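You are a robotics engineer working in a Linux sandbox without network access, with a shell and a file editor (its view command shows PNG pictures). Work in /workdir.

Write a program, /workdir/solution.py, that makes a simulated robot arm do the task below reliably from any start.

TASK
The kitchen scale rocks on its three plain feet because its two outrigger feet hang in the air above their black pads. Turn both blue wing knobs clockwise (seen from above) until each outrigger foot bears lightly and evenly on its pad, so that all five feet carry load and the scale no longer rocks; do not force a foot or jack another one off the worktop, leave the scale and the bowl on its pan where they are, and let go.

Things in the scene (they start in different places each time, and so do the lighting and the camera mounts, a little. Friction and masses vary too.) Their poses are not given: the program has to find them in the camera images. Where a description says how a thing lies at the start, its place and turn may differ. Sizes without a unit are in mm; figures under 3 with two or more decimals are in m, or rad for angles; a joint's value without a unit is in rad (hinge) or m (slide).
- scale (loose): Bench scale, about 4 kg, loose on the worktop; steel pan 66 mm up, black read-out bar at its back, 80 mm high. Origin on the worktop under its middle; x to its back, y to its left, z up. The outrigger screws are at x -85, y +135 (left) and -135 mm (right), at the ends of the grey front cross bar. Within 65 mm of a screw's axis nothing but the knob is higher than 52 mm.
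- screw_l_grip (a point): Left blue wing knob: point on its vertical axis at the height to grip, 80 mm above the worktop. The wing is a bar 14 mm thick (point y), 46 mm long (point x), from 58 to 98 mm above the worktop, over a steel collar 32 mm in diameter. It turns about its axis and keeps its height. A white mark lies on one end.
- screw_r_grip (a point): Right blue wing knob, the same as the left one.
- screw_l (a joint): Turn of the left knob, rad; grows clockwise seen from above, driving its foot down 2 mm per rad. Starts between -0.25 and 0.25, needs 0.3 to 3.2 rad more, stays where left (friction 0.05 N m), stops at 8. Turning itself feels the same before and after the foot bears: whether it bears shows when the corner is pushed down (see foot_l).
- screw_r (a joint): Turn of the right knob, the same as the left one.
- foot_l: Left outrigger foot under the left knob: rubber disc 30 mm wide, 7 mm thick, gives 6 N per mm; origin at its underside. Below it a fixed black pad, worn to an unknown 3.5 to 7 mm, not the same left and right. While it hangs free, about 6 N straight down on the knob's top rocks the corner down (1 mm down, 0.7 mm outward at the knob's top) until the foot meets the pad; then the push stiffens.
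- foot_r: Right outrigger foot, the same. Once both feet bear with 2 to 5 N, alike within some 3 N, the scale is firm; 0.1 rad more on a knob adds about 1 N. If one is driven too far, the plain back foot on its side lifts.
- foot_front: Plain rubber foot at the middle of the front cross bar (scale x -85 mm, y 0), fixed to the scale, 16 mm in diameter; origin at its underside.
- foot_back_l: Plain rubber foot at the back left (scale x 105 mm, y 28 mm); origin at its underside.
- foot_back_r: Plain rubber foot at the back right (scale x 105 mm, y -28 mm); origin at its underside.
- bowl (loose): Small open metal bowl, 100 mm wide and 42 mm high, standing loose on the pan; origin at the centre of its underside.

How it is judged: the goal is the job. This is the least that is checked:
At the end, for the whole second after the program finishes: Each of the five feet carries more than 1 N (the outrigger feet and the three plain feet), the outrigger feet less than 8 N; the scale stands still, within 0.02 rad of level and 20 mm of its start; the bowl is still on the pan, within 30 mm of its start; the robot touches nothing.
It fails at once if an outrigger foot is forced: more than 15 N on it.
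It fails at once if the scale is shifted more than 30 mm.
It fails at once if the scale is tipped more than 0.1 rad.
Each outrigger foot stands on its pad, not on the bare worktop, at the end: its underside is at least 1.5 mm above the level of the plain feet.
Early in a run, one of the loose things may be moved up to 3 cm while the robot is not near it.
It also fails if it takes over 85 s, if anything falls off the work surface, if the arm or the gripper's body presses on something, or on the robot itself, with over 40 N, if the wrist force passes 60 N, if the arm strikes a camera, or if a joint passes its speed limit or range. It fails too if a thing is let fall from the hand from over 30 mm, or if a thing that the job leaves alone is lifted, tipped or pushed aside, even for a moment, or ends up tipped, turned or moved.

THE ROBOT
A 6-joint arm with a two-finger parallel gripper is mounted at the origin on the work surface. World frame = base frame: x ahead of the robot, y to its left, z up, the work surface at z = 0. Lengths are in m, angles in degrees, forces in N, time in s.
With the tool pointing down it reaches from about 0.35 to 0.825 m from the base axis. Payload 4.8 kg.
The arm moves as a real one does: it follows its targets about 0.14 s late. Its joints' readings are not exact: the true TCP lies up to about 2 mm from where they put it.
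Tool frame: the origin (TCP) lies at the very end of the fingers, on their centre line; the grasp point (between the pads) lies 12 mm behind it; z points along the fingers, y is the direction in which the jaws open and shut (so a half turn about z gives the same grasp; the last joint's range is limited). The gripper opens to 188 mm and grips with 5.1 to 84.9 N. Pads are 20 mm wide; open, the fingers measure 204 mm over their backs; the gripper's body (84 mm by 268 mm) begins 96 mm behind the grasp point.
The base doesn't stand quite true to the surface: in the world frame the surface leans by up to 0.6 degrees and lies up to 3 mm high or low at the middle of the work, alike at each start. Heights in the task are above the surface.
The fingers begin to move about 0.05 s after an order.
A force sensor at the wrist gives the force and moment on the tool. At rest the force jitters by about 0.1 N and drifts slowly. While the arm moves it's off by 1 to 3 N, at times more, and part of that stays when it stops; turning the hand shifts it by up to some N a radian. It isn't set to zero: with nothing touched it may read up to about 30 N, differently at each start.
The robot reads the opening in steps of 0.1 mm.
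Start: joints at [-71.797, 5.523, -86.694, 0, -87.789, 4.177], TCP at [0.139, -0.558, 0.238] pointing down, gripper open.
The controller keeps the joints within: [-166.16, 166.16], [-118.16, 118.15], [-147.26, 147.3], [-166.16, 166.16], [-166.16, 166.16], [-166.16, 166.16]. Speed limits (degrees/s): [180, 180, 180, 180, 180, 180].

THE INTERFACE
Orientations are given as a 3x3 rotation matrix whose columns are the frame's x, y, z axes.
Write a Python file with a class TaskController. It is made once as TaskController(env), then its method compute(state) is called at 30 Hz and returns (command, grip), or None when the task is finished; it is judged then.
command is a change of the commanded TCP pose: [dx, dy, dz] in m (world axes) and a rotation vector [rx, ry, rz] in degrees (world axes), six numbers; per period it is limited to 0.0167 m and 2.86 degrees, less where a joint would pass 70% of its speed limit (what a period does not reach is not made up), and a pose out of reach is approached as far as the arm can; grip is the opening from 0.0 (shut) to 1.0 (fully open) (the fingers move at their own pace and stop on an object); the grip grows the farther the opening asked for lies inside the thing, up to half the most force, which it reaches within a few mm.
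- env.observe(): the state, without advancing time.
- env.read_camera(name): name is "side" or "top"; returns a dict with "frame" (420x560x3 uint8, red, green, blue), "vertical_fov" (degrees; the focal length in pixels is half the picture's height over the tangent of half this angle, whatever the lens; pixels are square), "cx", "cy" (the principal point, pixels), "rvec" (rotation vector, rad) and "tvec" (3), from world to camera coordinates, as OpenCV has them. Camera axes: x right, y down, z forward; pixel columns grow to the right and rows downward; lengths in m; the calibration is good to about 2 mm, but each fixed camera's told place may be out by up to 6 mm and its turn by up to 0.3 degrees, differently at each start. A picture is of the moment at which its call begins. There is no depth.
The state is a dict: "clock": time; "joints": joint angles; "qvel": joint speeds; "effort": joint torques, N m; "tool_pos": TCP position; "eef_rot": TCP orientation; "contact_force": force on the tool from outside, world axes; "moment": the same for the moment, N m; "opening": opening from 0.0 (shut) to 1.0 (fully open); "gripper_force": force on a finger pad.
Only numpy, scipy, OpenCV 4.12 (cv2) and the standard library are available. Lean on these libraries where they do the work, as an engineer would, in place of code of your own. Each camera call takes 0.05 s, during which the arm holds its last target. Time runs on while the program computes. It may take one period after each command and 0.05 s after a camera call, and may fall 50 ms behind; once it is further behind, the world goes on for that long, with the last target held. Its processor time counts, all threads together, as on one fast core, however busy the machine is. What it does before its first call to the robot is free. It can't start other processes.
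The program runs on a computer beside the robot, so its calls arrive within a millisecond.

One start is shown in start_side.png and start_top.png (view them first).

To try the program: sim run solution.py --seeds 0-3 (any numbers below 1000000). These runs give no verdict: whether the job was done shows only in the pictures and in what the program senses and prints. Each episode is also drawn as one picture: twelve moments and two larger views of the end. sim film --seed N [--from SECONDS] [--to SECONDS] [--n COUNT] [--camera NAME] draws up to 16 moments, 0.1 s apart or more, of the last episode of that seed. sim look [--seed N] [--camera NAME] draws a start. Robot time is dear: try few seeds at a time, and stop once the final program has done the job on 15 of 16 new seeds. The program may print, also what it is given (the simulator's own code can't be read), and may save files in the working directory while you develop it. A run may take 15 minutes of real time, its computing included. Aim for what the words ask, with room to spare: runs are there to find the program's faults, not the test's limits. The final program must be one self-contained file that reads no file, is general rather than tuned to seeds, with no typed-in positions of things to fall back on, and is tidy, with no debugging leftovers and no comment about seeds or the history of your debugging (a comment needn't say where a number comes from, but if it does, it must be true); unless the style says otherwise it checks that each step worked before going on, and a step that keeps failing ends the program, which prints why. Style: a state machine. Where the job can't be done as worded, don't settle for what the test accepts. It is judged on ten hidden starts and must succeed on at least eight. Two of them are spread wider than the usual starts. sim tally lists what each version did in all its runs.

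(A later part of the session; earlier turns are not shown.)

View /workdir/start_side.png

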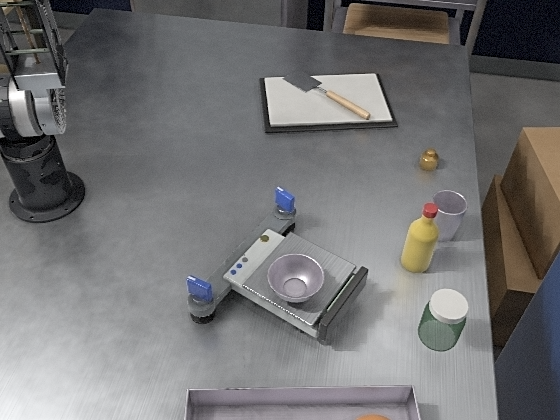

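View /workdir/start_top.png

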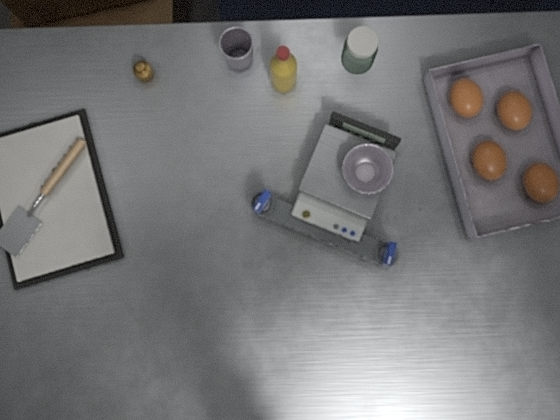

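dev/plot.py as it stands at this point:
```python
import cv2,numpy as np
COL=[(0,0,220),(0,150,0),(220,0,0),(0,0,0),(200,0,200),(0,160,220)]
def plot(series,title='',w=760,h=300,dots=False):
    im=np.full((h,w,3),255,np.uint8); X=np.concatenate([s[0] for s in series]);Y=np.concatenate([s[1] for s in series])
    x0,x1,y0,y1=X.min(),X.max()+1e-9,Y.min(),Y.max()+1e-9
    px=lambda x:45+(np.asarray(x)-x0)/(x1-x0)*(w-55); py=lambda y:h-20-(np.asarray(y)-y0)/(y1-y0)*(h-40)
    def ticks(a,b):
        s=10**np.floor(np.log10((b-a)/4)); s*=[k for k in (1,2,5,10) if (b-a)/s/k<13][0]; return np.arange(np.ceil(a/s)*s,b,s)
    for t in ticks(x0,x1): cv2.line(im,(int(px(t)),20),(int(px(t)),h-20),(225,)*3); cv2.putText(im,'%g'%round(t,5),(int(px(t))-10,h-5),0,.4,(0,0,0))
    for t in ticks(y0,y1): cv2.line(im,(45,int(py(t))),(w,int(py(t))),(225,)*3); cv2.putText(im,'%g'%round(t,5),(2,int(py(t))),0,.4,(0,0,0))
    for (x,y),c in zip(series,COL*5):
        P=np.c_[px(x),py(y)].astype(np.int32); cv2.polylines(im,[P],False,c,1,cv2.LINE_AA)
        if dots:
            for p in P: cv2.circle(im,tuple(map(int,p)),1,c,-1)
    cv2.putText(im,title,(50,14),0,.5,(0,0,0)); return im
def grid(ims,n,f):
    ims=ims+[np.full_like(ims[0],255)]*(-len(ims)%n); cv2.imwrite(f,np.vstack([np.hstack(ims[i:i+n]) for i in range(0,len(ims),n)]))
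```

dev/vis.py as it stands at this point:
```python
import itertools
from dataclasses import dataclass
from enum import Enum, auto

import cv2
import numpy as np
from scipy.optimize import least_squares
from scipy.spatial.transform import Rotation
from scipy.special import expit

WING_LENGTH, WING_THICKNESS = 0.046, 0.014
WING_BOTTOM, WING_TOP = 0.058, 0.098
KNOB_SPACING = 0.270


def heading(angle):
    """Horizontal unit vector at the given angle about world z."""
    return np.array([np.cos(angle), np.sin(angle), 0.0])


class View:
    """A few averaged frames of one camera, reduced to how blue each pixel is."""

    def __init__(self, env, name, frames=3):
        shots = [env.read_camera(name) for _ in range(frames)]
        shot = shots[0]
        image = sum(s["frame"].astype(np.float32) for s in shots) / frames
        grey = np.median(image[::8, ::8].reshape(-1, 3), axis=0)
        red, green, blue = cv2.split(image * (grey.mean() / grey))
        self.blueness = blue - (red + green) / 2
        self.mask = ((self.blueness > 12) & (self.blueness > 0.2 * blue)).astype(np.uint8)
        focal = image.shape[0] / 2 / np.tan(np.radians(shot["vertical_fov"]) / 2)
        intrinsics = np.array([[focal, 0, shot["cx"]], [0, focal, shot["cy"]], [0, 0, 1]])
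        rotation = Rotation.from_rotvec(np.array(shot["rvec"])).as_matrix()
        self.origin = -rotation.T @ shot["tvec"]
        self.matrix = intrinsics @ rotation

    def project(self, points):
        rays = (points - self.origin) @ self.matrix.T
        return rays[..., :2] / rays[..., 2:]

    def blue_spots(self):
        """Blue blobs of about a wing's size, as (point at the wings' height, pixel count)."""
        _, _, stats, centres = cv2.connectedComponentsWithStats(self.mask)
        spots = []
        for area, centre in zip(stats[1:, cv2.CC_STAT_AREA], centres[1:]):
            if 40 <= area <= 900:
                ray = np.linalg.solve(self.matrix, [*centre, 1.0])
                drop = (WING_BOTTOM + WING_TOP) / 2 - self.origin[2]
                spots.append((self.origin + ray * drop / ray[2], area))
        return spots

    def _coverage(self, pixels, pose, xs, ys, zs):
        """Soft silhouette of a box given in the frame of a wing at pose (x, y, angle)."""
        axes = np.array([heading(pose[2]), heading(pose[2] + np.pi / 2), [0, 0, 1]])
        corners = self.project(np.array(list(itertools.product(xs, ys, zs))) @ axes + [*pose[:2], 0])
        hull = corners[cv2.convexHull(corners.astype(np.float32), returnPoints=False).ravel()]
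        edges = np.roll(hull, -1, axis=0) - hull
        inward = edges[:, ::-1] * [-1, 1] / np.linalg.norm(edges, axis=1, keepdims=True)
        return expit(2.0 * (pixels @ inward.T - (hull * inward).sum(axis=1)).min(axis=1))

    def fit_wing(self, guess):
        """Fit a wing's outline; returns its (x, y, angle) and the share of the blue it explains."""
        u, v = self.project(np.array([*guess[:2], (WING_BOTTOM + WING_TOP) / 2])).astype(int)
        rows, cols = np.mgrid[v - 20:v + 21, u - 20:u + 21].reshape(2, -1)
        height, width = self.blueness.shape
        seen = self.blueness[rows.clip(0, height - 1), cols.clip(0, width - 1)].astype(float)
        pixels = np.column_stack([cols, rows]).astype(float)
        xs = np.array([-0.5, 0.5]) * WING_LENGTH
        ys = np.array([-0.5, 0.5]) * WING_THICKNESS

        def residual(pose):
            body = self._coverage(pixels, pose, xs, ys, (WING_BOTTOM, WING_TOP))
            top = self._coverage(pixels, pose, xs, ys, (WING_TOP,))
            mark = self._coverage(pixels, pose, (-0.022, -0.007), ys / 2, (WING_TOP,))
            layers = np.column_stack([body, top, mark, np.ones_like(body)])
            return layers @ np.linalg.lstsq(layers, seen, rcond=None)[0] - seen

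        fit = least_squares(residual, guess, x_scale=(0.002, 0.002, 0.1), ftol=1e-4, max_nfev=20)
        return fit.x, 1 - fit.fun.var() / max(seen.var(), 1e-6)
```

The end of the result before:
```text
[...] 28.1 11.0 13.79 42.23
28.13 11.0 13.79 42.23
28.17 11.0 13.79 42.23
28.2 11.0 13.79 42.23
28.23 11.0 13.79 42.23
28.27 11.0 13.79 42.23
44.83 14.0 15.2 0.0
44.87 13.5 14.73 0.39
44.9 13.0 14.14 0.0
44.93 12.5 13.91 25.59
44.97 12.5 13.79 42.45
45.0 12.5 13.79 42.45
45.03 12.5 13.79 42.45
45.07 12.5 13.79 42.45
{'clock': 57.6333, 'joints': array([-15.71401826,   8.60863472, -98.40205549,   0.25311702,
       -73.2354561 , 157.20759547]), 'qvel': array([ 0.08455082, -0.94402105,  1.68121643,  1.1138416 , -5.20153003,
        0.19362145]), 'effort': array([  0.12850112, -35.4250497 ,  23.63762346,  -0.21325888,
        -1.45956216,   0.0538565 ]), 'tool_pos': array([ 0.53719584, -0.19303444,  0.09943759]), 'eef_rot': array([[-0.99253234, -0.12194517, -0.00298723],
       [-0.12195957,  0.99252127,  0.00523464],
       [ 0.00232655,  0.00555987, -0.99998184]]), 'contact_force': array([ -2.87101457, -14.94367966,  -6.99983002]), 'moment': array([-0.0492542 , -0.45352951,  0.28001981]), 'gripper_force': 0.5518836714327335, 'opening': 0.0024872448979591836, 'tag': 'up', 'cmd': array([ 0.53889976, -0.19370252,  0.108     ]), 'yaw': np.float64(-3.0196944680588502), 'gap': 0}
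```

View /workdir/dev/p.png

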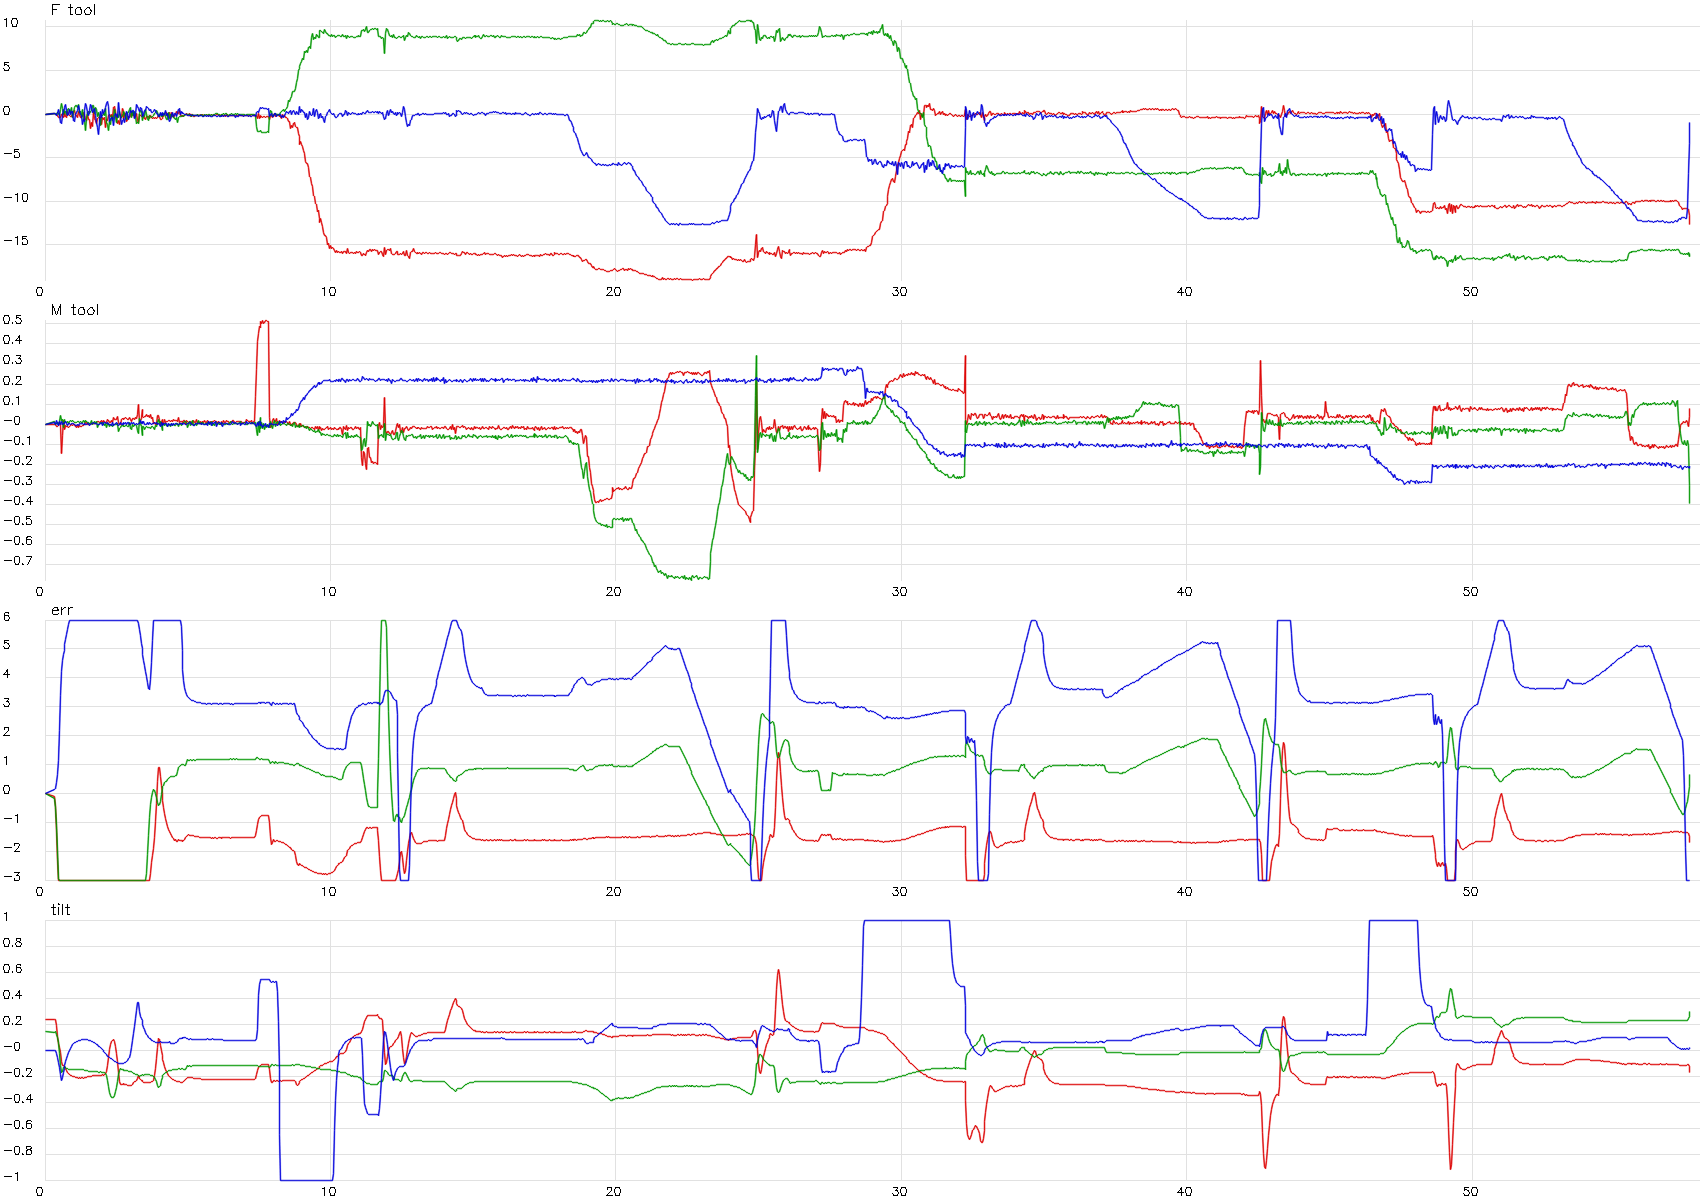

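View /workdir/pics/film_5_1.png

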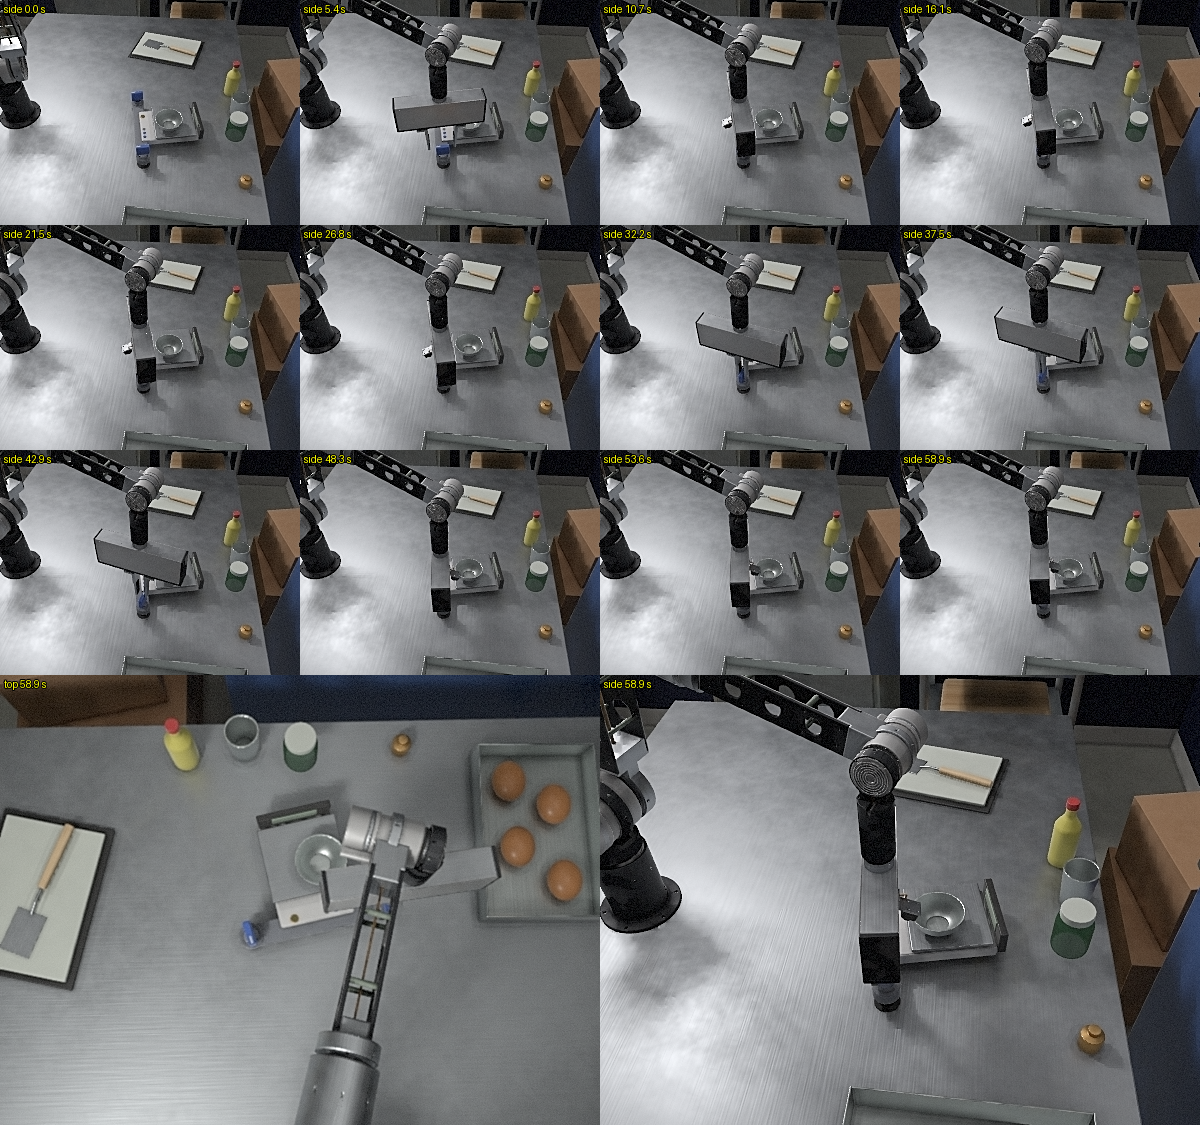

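```bash
cd /workdir; cat > solution.py <<'E'
"""Set the two outrigger feet of a kitchen scale lightly and evenly on their pads.

The cameras find the two wing knobs roughly and the jaws find them exactly by touch.
Pushing a knob down rocks the scale until the foot meets its pad, which measures the gap
under that foot. Each gap is first narrowed to about a millimetre and measured again; then
both feet are screwed down to the same light load, which a last push on each knob checks.

Units are m, rad, N and s. Angles grow anticlockwise seen from above.
"""
import itertools
from collections import Counter
from dataclasses import dataclass
from enum import Enum, auto

import cv2
import numpy as np
from scipy.optimize import least_squares
from scipy.spatial.transform import Rotation
from scipy.special import expit

UP = np.array([0.0, 0.0, 1.0])

# The robot
PERIOD = 1 / 30
FULL_OPENING = 0.188
WRIST_RANGE = np.radians(160)
SPEED, ACCELERATION = 0.3, 0.9
YAW_SPEED, YAW_ACCELERATION = 1.35, 6.0

# The scale
WING_LENGTH, WING_THICKNESS = 0.046, 0.014
WING_BOTTOM, WING_TOP = 0.058, 0.098
KNOB_SPACING = 0.270
SCREW_LEAD = 0.002                  # foot travel per rad
FOOT_STIFFNESS = 6000.0
LOAD_PER_RAD = 11.0                 # on each foot when both knobs are turned alike
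ROCK_RATIO = WING_TOP / (KNOB_SPACING / 2)   # outward per downward travel of a knob's top

# The plan
GOAL_LOAD = 3.5
GOOD_LOADS = (2.3, 4.7)
NEAR_GAP = 0.0011                   # left under a foot for the exact measurement
GOOD_GAPS = (0.0006, 0.0020)        # gaps that a push measures well
GRIP_OPENING = WING_THICKNESS - 0.00025      # a light grip, which does not wrench the scale
CLEAR_OPENING = WING_THICKNESS + 0.016
GRIP_DEPTH = 0.022                  # finger tips below the knob's top
HOVER, TRANSIT = 0.012, 0.040       # finger tips above the knob's top
MAX_ATTEMPTS = 3
DEADLINE = 83.0
TRIM_TIME = 9.0                     # to turn a knob once more and check it


class StepFailed(Exception):
    """A step did not have the expected result."""


def heading(angle):
    """Horizontal unit vector at the given angle about world z."""
    return np.array([np.cos(angle), np.sin(angle), 0.0])


def bearing(vector):
    return np.arctan2(vector[1], vector[0])


def within(value, bounds):
    return bounds[0] <= value <= bounds[1]


@dataclass(eq=False)
class Knob:
    name: str
    top: np.ndarray                 # middle of the wing's top face
    angle: float                    # direction of the wing
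    outward: np.ndarray             # along the cross bar, away from the other knob
    side_doubt: float = 0.018       # how far off `top` may be, sideways
    height_doubt: float = 0.007     # and in height
    goal: float = 0.0               # direction the wing is to be turned to
    squared: bool = False           # the jaws have gripped it, so `angle` is exact
    gauged: bool = False            # `goal` is the direction that gives the wanted load
    seated: bool = False
    verified: bool = False
    rock_force: float = 0.0         # push that rocks this corner down while the foot is free


# ---------------------------------------------------------------- seeing

class View:
    """A few averaged frames of one camera, reduced to how blue each pixel is."""

    def __init__(self, env, name):
        shots = [env.read_camera(name) for _ in range(3)]
        shot = shots[0]
        image = sum(s["frame"].astype(np.float32) for s in shots) / len(shots)
        grey = np.median(image[::8, ::8].reshape(-1, 3), axis=0).clip(1)
        red, green, blue = cv2.split(image * (grey.mean() / grey))
        self.blueness = blue - (red + green) / 2
        self.mask = ((self.blueness > 12) & (self.blueness > 0.2 * blue)).astype(np.uint8)
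        focal = image.shape[0] / 2 / np.tan(np.radians(shot["vertical_fov"]) / 2)
        intrinsics = np.array([[focal, 0, shot["cx"]], [0, focal, shot["cy"]], [0, 0, 1]])
        rotation = Rotation.from_rotvec(np.array(shot["rvec"])).as_matrix()
        self.origin = -rotation.T @ shot["tvec"]
        self.matrix = intrinsics @ rotation

    def project(self, points):
        rays = (points - self.origin) @ self.matrix.T
        return rays[..., :2] / rays[..., 2:]

    def blue_spots(self):
        """World (x, y), at the wings' height, of the blue blobs of about a wing's size."""
        _, _, stats, centres = cv2.connectedComponentsWithStats(self.mask)
        drop = (WING_BOTTOM + WING_TOP) / 2 - self.origin[2]
        rays = [np.linalg.solve(self.matrix, [*centre, 1.0])
                for area, centre in zip(stats[1:, cv2.CC_STAT_AREA], centres[1:])
                if within(area, (30, 900))]
        return [(self.origin + ray * drop / ray[2])[:2] for ray in rays]

    def _silhouette(self, pixels, pose, xs, ys, zs):
        """Soft image of a box given in the frame of a wing at pose (x, y, angle)."""
        axes = np.array([heading(pose[2]), heading(pose[2] + np.pi / 2), UP])
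        box = np.array(list(itertools.product(xs, ys, zs)))
        corners = self.project(box @ axes + [*pose[:2], 0])
        hull = corners[cv2.convexHull(corners.astype(np.float32), returnPoints=False).ravel()]
        edges = np.roll(hull, -1, axis=0) - hull
        inward = edges[:, ::-1] * [-1, 1] / np.linalg.norm(edges, axis=1, keepdims=True)
        return expit(2.0 * (pixels @ inward.T - (hull * inward).sum(axis=1)).min(axis=1))

    def fit_wing(self, place, angles):
        """Pose (x, y, angle) of a wing near `place`, tried from each angle; None if none fits."""
        u, v = self.project(np.array([*place, (WING_BOTTOM + WING_TOP) / 2])).astype(int)
        rows, cols = np.mgrid[v - 20:v + 21, u - 20:u + 21].reshape(2, -1)
        height, width = self.blueness.shape
        seen = self.blueness[rows.clip(0, height - 1), cols.clip(0, width - 1)].astype(float)
        pixels = np.column_stack([cols, rows]).astype(float)
        xs = np.array([-0.5, 0.5]) * WING_LENGTH
        ys = np.array([-0.5, 0.5]) * WING_THICKNESS

        def residual(pose):
            body = self._silhouette(pixels, pose, xs, ys, (WING_BOTTOM, WING_TOP))
            top = self._silhouette(pixels, pose, xs, ys, (WING_TOP,))
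            mark = self._silhouette(pixels, pose, (-0.022, -0.007), ys / 2, (WING_TOP,))
            layers = np.column_stack([body, top, mark, np.ones_like(body)])
            return layers @ np.linalg.lstsq(layers, seen, rcond=None)[0] - seen

        fits = [least_squares(residual, [*place, angle], x_scale=(0.002, 0.002, 0.1),
                              ftol=1e-3, max_nfev=20) for angle in angles]
        best = min(fits, key=lambda fit: fit.cost)
        return best.x if best.fun.var() < 0.25 * seen.var() else None


def find_knobs(top, side):
    """The two knobs, right one first as the robot sees them."""
    def spacing_error(pair):
        return abs(np.linalg.norm(pair[0][:2] - pair[1][:2]) - KNOB_SPACING)

    pairs = [pair for pair in itertools.combinations(top.blue_spots(), 2)
             if spacing_error(pair) < 0.025]
    for pair in sorted(pairs, key=spacing_error):
        wings = [top.fit_wing(spot, np.arange(4) * np.pi / 2) for spot in pair]
        if all(wing is not None for wing in wings) and spacing_error(wings) < 0.008:
            break
    else:
        raise StepFailed("no pair of blue wing knobs in view")
    right, left = sorted(wings, key=bearing)

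    # Each camera is off in its own way, so the pair is placed midway between their answers.
    shifts = []
    for wing, spot in itertools.product(wings, side.blue_spots()):
        if np.linalg.norm(spot - wing[:2]) < 0.035:
            other = side.fit_wing(spot, [wing[2]])
            if other is not None:
                shifts.append((other - wing)[:2] / 2)
    shift = np.mean(shifts, axis=0) if shifts else 0.0
    along = heading(bearing(left - right))
    return [Knob(name, np.append(wing[:2] + shift, WING_TOP), wing[2], outward)
            for name, wing, outward in (("right", right, -along), ("left", left, along))]


# ---------------------------------------------------------------- feeling

class PushCurve:
    """Tipping force against travel for one push on a knob's top."""

    def __init__(self, heights, forces):
        heights, forces = np.array(heights), np.array(forces)
        touch = np.flatnonzero(forces < 2.5)[-1]
        free = np.flatnonzero(heights[:touch] > heights[touch] + 0.0004)[-15:]
        if len(free) < 3:
            raise StepFailed("the knob's top is higher than expected")
        self.level = heights[touch]
        self.travel = self.level - heights[free[0]:]
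        self.force = forces[free[0]:] - np.median(forces[free])

    def free_foot(self):
        """Gap under a hanging foot, and the force that rocks the corner down.

        The force rises as the plain feet give, stays level while the scale rocks, and rises
        again once the foot is on its pad.
        """
        def residual(params):
            start, give, rock_force, gap, stiffness = params
            depth = self.travel - start
            return (rock_force * np.clip(depth / give, 0, 1)
                    + stiffness * np.maximum(depth - gap, 0) - self.force)

        lower = (-0.001, 0.0001, 1.0, 0.0, 0.75 * FOOT_STIFFNESS)
        upper = (0.001, 0.0009, 11.0, 0.012, 1.35 * FOOT_STIFFNESS)
        fits = []
        for rock_force in (4.0, 7.0):
            gap = self.travel[-1] - (self.force[-1] - rock_force) / FOOT_STIFFNESS
            guess = (-0.0002, 0.0004, rock_force, np.clip(gap, 0.0001, 0.011), FOOT_STIFFNESS)
            fits.append(least_squares(residual, guess, bounds=(lower, upper), loss="soft_l1",
                                      f_scale=0.3, x_scale=(1e-4, 1e-4, 1, 1e-4, 1e3),
                                      ftol=1e-5, xtol=None, max_nfev=30))
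        best = min(fits, key=lambda fit: fit.cost)
        if best.fun.std() > 0.8:
            raise StepFailed("the push did not feel like a foot meeting its pad")
        return best.x[3], best.x[2]

    def foot_load(self, rock_force):
        """Load at rest on a foot that bears.

        At the end of the push the far side is lifted and the foot carries all that exceeds
        the rocking force; what the push has not squeezed into it was there before.
        """
        rising = (self.force > 0.8) & (self.force < 5.0) & (self.travel > -0.0004)
        if rising.sum() < 3:
            raise StepFailed("the push did not show where it met the knob")
        start = np.polyfit(self.force[rising], self.travel[rising], 1)[1]
        squeezed = FOOT_STIFFNESS * (self.travel - start)
        return np.mean((self.force - rock_force - squeezed)[-6:])


# ---------------------------------------------------------------- moving

class Arm:
    """Targets of the downward-pointing hand. Its motions are generators, one step a period."""

    def __init__(self, state):
        self.state = state
        self.position = np.array(state["tool_pos"])
        self.yaw = bearing(state["eef_rot"][:, 0])
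        self.opening = FULL_OPENING
        self._sent_position, self._sent_yaw = self.position, self.yaw
        self._wrist_zero = np.radians(state["joints"][5]) + self.yaw - bearing(self.position)

    @property
    def force(self):
        return np.array(self.state["contact_force"])

    @property
    def tip(self):
        return np.array(self.state["tool_pos"])

    @property
    def jaw_gap(self):
        return self.state["opening"] * FULL_OPENING

    def command(self):
        """The change of the targets since the last command."""
        step = self.position - self._sent_position
        turn = np.degrees(self.yaw - self._sent_yaw)
        self._sent_position, self._sent_yaw = self.position, self.yaw
        return [*step, 0.0, 0.0, turn], self.opening / FULL_OPENING

    def rebase(self):
        """At rest and touching nothing: count the targets from where the hand really is."""
        self.position = self._sent_position = self.tip

    def clockwise_room(self, place, yaw):
        """How far the last joint lets the hand turn clockwise from this pose."""
        return WRIST_RANGE - (self._wrist_zero + bearing(place) - yaw)

    def grasp_yaw(self, place, angle, turn):
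        """Nearest yaw along `angle` with room for a clockwise `turn`, else the roomiest one."""
        def rank(yaw):
            left = self.clockwise_room(place, yaw) - turn
            return max(0.0, -left, left - 2 * WRIST_RANGE), abs(yaw - self.yaw)

        yaws = angle % np.pi + np.pi * np.arange(-3, 3)
        return min((yaw for yaw in yaws
                    if within(self.clockwise_room(place, yaw), (0, 2 * WRIST_RANGE))), key=rank)

    def wait(self, seconds):
        for _ in range(round(seconds / PERIOD)):
            yield

    def mean_force(self):
        readings = []
        for _ in range(5):
            yield
            readings.append(self.force)
        return np.mean(readings, axis=0)

    def move(self, position, yaw=None, speed=SPEED):
        """Straight move with a trapezoidal speed profile."""
        start, start_yaw = self.position, self.yaw
        shift, turn = position - start, 0.0 if yaw is None else yaw - start_yaw
        distance = np.linalg.norm(shift)
        cruise = max(distance / speed, abs(turn) / YAW_SPEED, PERIOD)
        inertia = max(distance / ACCELERATION, abs(turn) / YAW_ACCELERATION)
        cruise = max(cruise, np.sqrt(inertia))
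        rates = np.convolve(*(np.ones(int(t / PERIOD) + 1) for t in (cruise, inertia / cruise)))
        for share in np.cumsum(rates) / rates.sum():
            self.position, self.yaw = start + share * shift, start_yaw + share * turn
            yield

    def rise_to(self, height):
        if height > self.position[2]:
            yield from self.move(np.append(self.position[:2], height))

    def lower_to(self, position):
        """Move down and settle, watching for anything in the way."""
        zero = self.force[2]
        for _ in itertools.chain(self.move(position, speed=0.08), self.wait(0.2)):
            yield
            if self.force[2] - zero > 8.0:
                raise StepFailed("the fingers met something on the way down")

    def feel_middle(self, width):
        """Close slowly until a jaw touches a thing this wide; a point on its mid-plane."""
        zero = yield from self.mean_force()
        across = heading(self.yaw + np.pi / 2)
        while self.opening > width - 0.005:
            self.opening -= 0.025 * PERIOD
            yield
            push = (self.force - zero) @ across
            slack = (self.jaw_gap - width) / 2
            if self.state["gripper_force"] > 0.15 and (abs(push) > 0.45 or slack < 0.0004):
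                return self.tip + np.sign(push) * slack * across
        raise StepFailed("the jaws found no knob")

    def push(self, outward, speed, limit, lowest):
        """Press down, following the knob as it rocks outward, until the force is `limit`."""
        path = ROCK_RATIO * outward - UP
        heights, forces, free = [], [], []
        touching = False
        while len(forces) < 3 or np.median(forces[-3:]) < limit:
            if self.tip[2] < lowest:
                raise StepFailed("the push met no firm stop")
            self.position = self.position + (path if touching else -UP) * speed * PERIOD
            yield
            # The force along the knob's path tips the scale, whatever friction adds across it.
            force = -self.force @ path
            if not touching:
                free.append(force)
            heights.append(self.tip[2])
            forces.append(force - np.median(free[-30:]))
            touching = np.median(forces[-3:]) > 2.0
        return heights, forces


# ---------------------------------------------------------------- the state machine

class State(Enum):
    LOOK = auto()       # find the knobs in the pictures
    APPROACH = auto()   # go over the first knob and see that the scale has stayed put
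    LOCATE = auto()     # find a knob's axis by touch
    GAUGE = auto()      # measure the gap under its foot
    NARROW = auto()     # screw the foot close to its pad
    SEAT = auto()       # screw the foot to the wanted load
    VERIFY = auto()     # measure that load
    RETREAT = auto()    # go back out of the cameras' way
    LEAVE = auto()      # let go and rise
    DONE = auto()


class TaskController:
    """Each state is a generator that yields once a period and returns the next state."""

    def __init__(self, env):
        self.env = env
        self.arm = Arm(env.observe())
        self.home = self.arm.position, self.arm.yaw
        self.knobs = []
        self.knob = None
        self.failures = Counter()
        self.handlers = {
            State.LOOK: self._look, State.APPROACH: self._approach, State.LOCATE: self._locate,
            State.GAUGE: self._gauge, State.NARROW: self._narrow, State.SEAT: self._seat,
            State.VERIFY: self._verify, State.RETREAT: self._retreat, State.LEAVE: self._leave,
        }
        self._enter(State.LOOK)

    def compute(self, state):
        self.arm.state = state
        if state["clock"] > DEADLINE and self.state not in (State.LEAVE, State.DONE):
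            print(f"Giving up: out of time in {self.state.name}.")
            self._enter(State.LEAVE)
        while self.state is not State.DONE:
            try:
                next(self.activity)
                return self.arm.command()
            except StopIteration as finished:
                self._enter(finished.value)
            except StepFailed as failure:
                self._enter(self._after_failure(failure))
        return None

    def _enter(self, state):
        self.state = state
        self.activity = None if state is State.DONE else self.handlers[state]()

    def _after_failure(self, reason, retry=None):
        """Count a failure of the current state and choose the state to go on with."""
        key = self.state, self.knob and self.knob.name
        self.failures[key] += 1
        if self.failures[key] >= MAX_ATTEMPTS:
            print(f"Giving up: {self.state.name} keeps failing: {reason}.")
            return State.LEAVE
        print(f"{self.state.name}: {reason}; trying again.")
        if self.state in (State.APPROACH, State.LOCATE):
            return State.RETREAT
        return retry or self.state

    @property
    def other(self):
        return next(knob for knob in self.knobs if knob is not self.knob)

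    # States

    def _look(self):
        yield
        self.knobs = find_knobs(View(self.env, "top"), View(self.env, "side"))
        self.knob = self.knobs[0]
        return State.APPROACH

    def _approach(self):
        arm, knob, other = self.arm, self.knob, self.other
        yaw = arm.grasp_yaw(knob.top, knob.angle, np.pi) - np.pi / 2
        arm.opening = WING_LENGTH + 2 * knob.side_doubt
        yield from arm.move(np.append(knob.top[:2], arm.position[2]), yaw)
        yield from arm.move(knob.top + TRANSIT * UP)
        wing = View(self.env, "top").fit_wing(other.top[:2], [other.angle])
        if wing is None or np.linalg.norm(wing[:2] - other.seen_at) > 0.004:
            raise StepFailed("the scale is no longer where it was seen")
        return State.LOCATE

    def _locate(self):
        arm, knob = self.arm, self.knob
        guess = knob.top
        yaw = arm.grasp_yaw(knob.top, knob.angle, np.pi)
        yield from self._hover(yaw - np.pi / 2, WING_LENGTH + 2 * knob.side_doubt)
        yield from arm.lower_to(knob.top - GRIP_DEPTH / 1.5 * UP)
        yield from arm.wait(0.2)
        arm.rebase()
        yield from self._centre_on(WING_LENGTH)
        arm.opening = WING_LENGTH + 2 * knob.side_doubt + 0.006
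        yield from arm.move(np.append(knob.top[:2], arm.position[2]), yaw)
        arm.opening = WING_THICKNESS + 2 * knob.side_doubt
        yield from arm.wait(0.3)
        yield from self._centre_on(WING_THICKNESS)
        arm.opening = arm.jaw_gap + 0.012
        yield from arm.wait(0.1)
        if not self.other.squared:
            self.other.top = self.other.top + knob.top - guess
            self.other.side_doubt = 0.008
        return State.GAUGE

    def _gauge(self):
        knob = self.knob
        if knob.squared:
            curve = yield from self._press(speed=0.002, limit=knob.rock_force + 5.0)
        else:
            curve = yield from self._press(speed=0.0035, limit=11.0)
        gap, knob.rock_force = curve.free_foot()
        print(f"The {knob.name} foot hangs {gap * 1000:.2f} mm above its pad.")
        if knob.squared and within(gap, GOOD_GAPS):
            knob.goal = knob.angle - gap / SCREW_LEAD - GOAL_LOAD / LOAD_PER_RAD
            knob.gauged = True
            # A foot that bears tilts the scale a little, so none is seated until both are gauged.
            if self.other.gauged:
                return State.SEAT
            self.knob = self.other
            return State.LOCATE
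        excess = 0.0 if within(gap, (0.0008, NEAR_GAP)) else gap - NEAR_GAP
        knob.goal = knob.angle - excess / SCREW_LEAD
        if knob.squared:
            return self._after_failure("the foot is not where it was screwed to", State.NARROW)
        return State.NARROW

    def _narrow(self):
        yield from self._turn_to_goal()
        return State.GAUGE

    def _seat(self):
        yield from self._turn_to_goal()
        self.knob.seated = True
        if self.other.seated:
            return State.VERIFY
        self.knob = self.other
        return State.SEAT

    def _verify(self):
        knob = self.knob
        curve = yield from self._press(speed=0.002, limit=knob.rock_force + 10.0)
        load = curve.foot_load(knob.rock_force)
        print(f"The {knob.name} foot bears about {load:.1f} N.")
        if not within(load, GOOD_LOADS):
            if self.arm.state["clock"] + TRIM_TIME > DEADLINE:
                print("Giving up: no time is left to correct that load.")
                return State.LEAVE
            knob.goal = knob.angle - (GOAL_LOAD - load) / LOAD_PER_RAD
            return self._after_failure("that is not the wanted load", State.SEAT)
        knob.verified = True
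        if self.other.verified:
            print("Done: both outrigger feet bear lightly and evenly.")
            return State.LEAVE
        self.knob = self.other
        return State.VERIFY

    def _retreat(self):
        yield from self._let_go(self.home[0][2])
        yield from self.arm.move(*self.home)
        return State.LOOK

    def _leave(self):
        yield from self._let_go(WING_TOP + TRANSIT)
        yield from self.arm.wait(0.3)
        return State.DONE

    # Motions that the states share

    def _let_go(self, height):
        self.arm.opening = min(self.arm.jaw_gap + 0.016, FULL_OPENING)
        yield from self.arm.wait(0.15)
        yield from self.arm.rise_to(height)

    def _hover(self, yaw, opening):
        """Bring the hand just above the current knob, high enough on the way to clear all."""
        arm, top = self.arm, self.knob.top
        far = np.linalg.norm((top - arm.position)[:2]) > WING_LENGTH
        yield from arm.rise_to(top[2] + (TRANSIT if far else HOVER))
        while arm.tip[2] < top[2] + self.knob.height_doubt:
            yield
        arm.opening = opening
        yield from arm.move(np.append(top[:2], arm.position[2]), yaw)
        while abs(arm.jaw_gap - opening) > 0.003:
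            yield

    def _centre_on(self, width):
        """Correct the knob's place in the direction in which the jaws close."""
        middle = yield from self.arm.feel_middle(width)
        across = heading(self.arm.yaw + np.pi / 2)
        self.knob.top = self.knob.top + ((middle - self.knob.top) @ across) * across

    def _press(self, speed, limit):
        """Push on the knob's top with shut fingers and come back up; returns the PushCurve."""
        arm, knob = self.arm, self.knob
        yield from self._hover(arm.grasp_yaw(knob.top, knob.angle, 0.0), 0.0)
        start = knob.top + knob.height_doubt * UP
        yield from arm.move(start, speed=0.08)
        yield from arm.wait(0.25)
        record = yield from arm.push(knob.outward, speed, limit,
                                     lowest=knob.top[2] - knob.height_doubt - 0.008)
        yield from arm.move(start)
        yield from arm.rise_to(knob.top[2] + HOVER)
        curve = PushCurve(*record)
        knob.top = np.append(knob.top[:2], curve.level)
        knob.height_doubt = 0.002
        return curve

    def _turn_to_goal(self):
        """Grip the wing and turn it to its goal, taking a new hold if the wrist runs out."""
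        arm, knob = self.arm, self.knob
        while not knob.squared or abs(knob.angle - knob.goal) > 0.01:
            turn = knob.angle - knob.goal
            yaw = arm.grasp_yaw(knob.top, knob.angle, turn)
            turn = min(turn, arm.clockwise_room(knob.top, yaw))
            yield from self._hover(yaw, CLEAR_OPENING)
            yield from arm.lower_to(knob.top - GRIP_DEPTH * UP)
            for arm.opening in np.linspace(WING_THICKNESS + 0.004, GRIP_OPENING, 8):
                yield
            yield from arm.wait(0.2)
            held = self._holds_wing()
            if held:
                yield from arm.move(arm.position, yaw - turn)
                yield from arm.wait(0.3)
                knob.angle -= turn
                held = self._holds_wing()
            yield from self._let_go(knob.top[2] + HOVER)
            if not held:
                raise StepFailed("the wing did not lie flat between the jaws")
            knob.squared = True

    def _holds_wing(self):
        return (self.arm.state["gripper_force"] > 3.0
                and abs(self.arm.jaw_gap - WING_THICKNESS) < 0.001)
E
python3 - <<'E'
s=open('/workdir/solution.py').read()
s=s.replace("""    side_doubt: float = 0.018 ""","""    seen_at: np.ndarray             # (x, y) according to the top camera alone
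    side_doubt: float = 0.018 """).replace("wing[2], outward)","wing[2], outward, wing[:2])")
open('/workdir/solution.py','w').write(s)
E
cat > dev/wrap.py <<'E'

import pickle as _p
_Base=TaskController; _curves=[]
_init=PushCurve.__init__
def _i(s,h,f): _init(s,h,f); _curves.append((h,f))
PushCurve.__init__=_i
class TaskController(_Base):
    def __init__(s,env): s.log=[]; s.tr=[]; super().__init__(env); _curves.clear()
    def _enter(s,st):
        super()._enter(st); s.tr.append('%s %.1f'%(st.name[:3],s.arm.state['clock']))
        if st in(State.GAUGE,State.LOCATE,State.VERIFY): print('  ',st.name,(s.knob.top*1e3).round(2),round(s.knob.angle,2),round(s.knob.rock_force,2))
    def compute(s,st):
        s.log.append(dict(st,tag=s.state.name,cmd=s.arm.position,yaw=s.arm.yaw,gap=s.arm.opening))
        r=super().compute(st)
        if r is None:
            n='log_%d.pkl'%abs(s.log[0]['contact_force'][0]*1e4); print(n,*s.tr); _p.dump((s.log,_curves),open(n,'wb'))
        return r
E
cat > dev/pl.py <<'E'
from plot import *
import pickle,sys
sys.path.insert(0,'.')
big=[];ims=[]
for f in sys.argv[1:]:
    L,C=pickle.load(open(f,'rb')); A=lambda k:np.array([r[k] for r in L]); t=A('clock');F=A('contact_force');F-=F[0]
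    big.append(plot([(t,F[:,i]) for i in range(3)]+[(t,A('gripper_force'))],f,1800,280))
    if len(sys.argv)<4: E=((A('tool_pos')-A('cmd'))*1e3).clip(-3,3); big.append(plot([(t,E[:,i]) for i in range(3)],'err',1800,220))
    row=[]
    for h,q in C[:6]:
        h=np.array(h)*1e3;q=np.array(q);m=h<h[np.flatnonzero(q<2.5)[-1]]+2
        row.append(plot([(100-h[m],q[m])],'',320,280,True))
    ims+=row+[row[0]*0]*(6-len(row))
grid(big,1,'dev/p.png');grid(ims,6,'dev/q.png')
E
cat solution.py dev/wrap.py > dev/logged.py; sim run dev/logged.py --seeds 0-1; python3 dev/pl.py $(ls -tr log_*.pkl); mv log_*.pkl dev/
```

View /workdir/dev/p.png

View /workdir/dev/q.png

```text
seed 0: ran (57.31 s, 0.33 s of it while the program computed)
  peaks (forces smoothed over 0.04 s; joint_speed as a share of its limit): {'wrist_N': 15.13, 'joint_speed': 0.44}
  printed:
       LOCATE [ 444.13 -103.69   98.  ] -0.23 0.0
       GAUGE [ 443.58 -106.49   98.  ] -0.23 0.0
    The right foot hangs 1.32 mm above its pad.
       GAUGE [ 443.58 -106.49   98.58] -0.34 4.8
    The right foot hangs 1.13 mm above its pad.
       LOCATE [550.16 141.51  98.  ] -0.51 0.0
       GAUGE [550.03 141.92  98.  ] -0.51 0.0
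    The left foot hangs 1.81 mm above its pad.
       GAUGE [550.03 141.92  99.23] -0.86 4.7
    The left foot hangs 1.26 mm above its pad.
       VERIFY [ 443.58 -106.49   98.58] -1.22 4.41
    The right foot bears about 3.5 N.
       VERIFY [550.03 141.92  99.23] -1.81 4.16
    The left foot bears about 3.4 N.
    Done: both outrigger feet bear lightly and evenly.
    log_93301.pkl LOO 0.0 APP 0.0 LOC 3.5 GAU 9.6 NAR 14.2 GAU 16.8 LOC 20.8 GAU 27.1 NAR 31.4 GAU 34.2 SEA 37.7 SEA 41.0 VER 46.0 VER 49.9 LEA 55.2 DON 56.0
seed 1: ran (59.33 s, 0.28 s of it while the program computed)
  peaks (forces smoothed over 0.04 s; joint_speed as a share of its limit): {'wrist_N': 17.81, 'joint_speed': 0.44}
  printed:
       LOCATE [ 535.75 -188.51   98.  ] 0.24 0.0
       GAUGE [ 537.63 -192.87   98.  ] 0.24 0.0
    The right foot hangs 3.92 mm above its pad.
       GAUGE [ 537.63 -192.87   98.14] -1.18 4.81
    The right foot hangs 1.35 mm above its pad.
       LOCATE [482.02  70.    98.  ] 0.28 0.0
       GAUGE [482.52  71.82  98.  ] 0.28 0.0
    The left foot hangs 1.56 mm above its pad.
       GAUGE [482.52  71.82  99.1 ] 0.05 4.96
    The left foot hangs 1.14 mm above its pad.
       VERIFY [ 537.63 -192.87   98.1 ] -2.17 4.09
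    The right foot bears about 3.1 N.
       VERIFY [482.52  71.82  99.12] -0.84 4.54
    The left foot bears about 2.9 N.
    Done: both outrigger feet bear lightly and evenly.
    log_28060.pkl LOO 0.0 APP 0.0 LOC 3.4 GAU 9.5 NAR 14.7 GAU 18.2 LOC 21.9 GAU 28.1 NAR 32.6 GAU 35.3 SEA 39.4 SEA 42.5 VER 47.5 VER 51.2 LEA 57.2 DON 58.0
seed 0 drawn, picture: /workdir/pics/film_7_0.png
seed 1 drawn, picture: /workdir/pics/film_7_1.png
2 run
```

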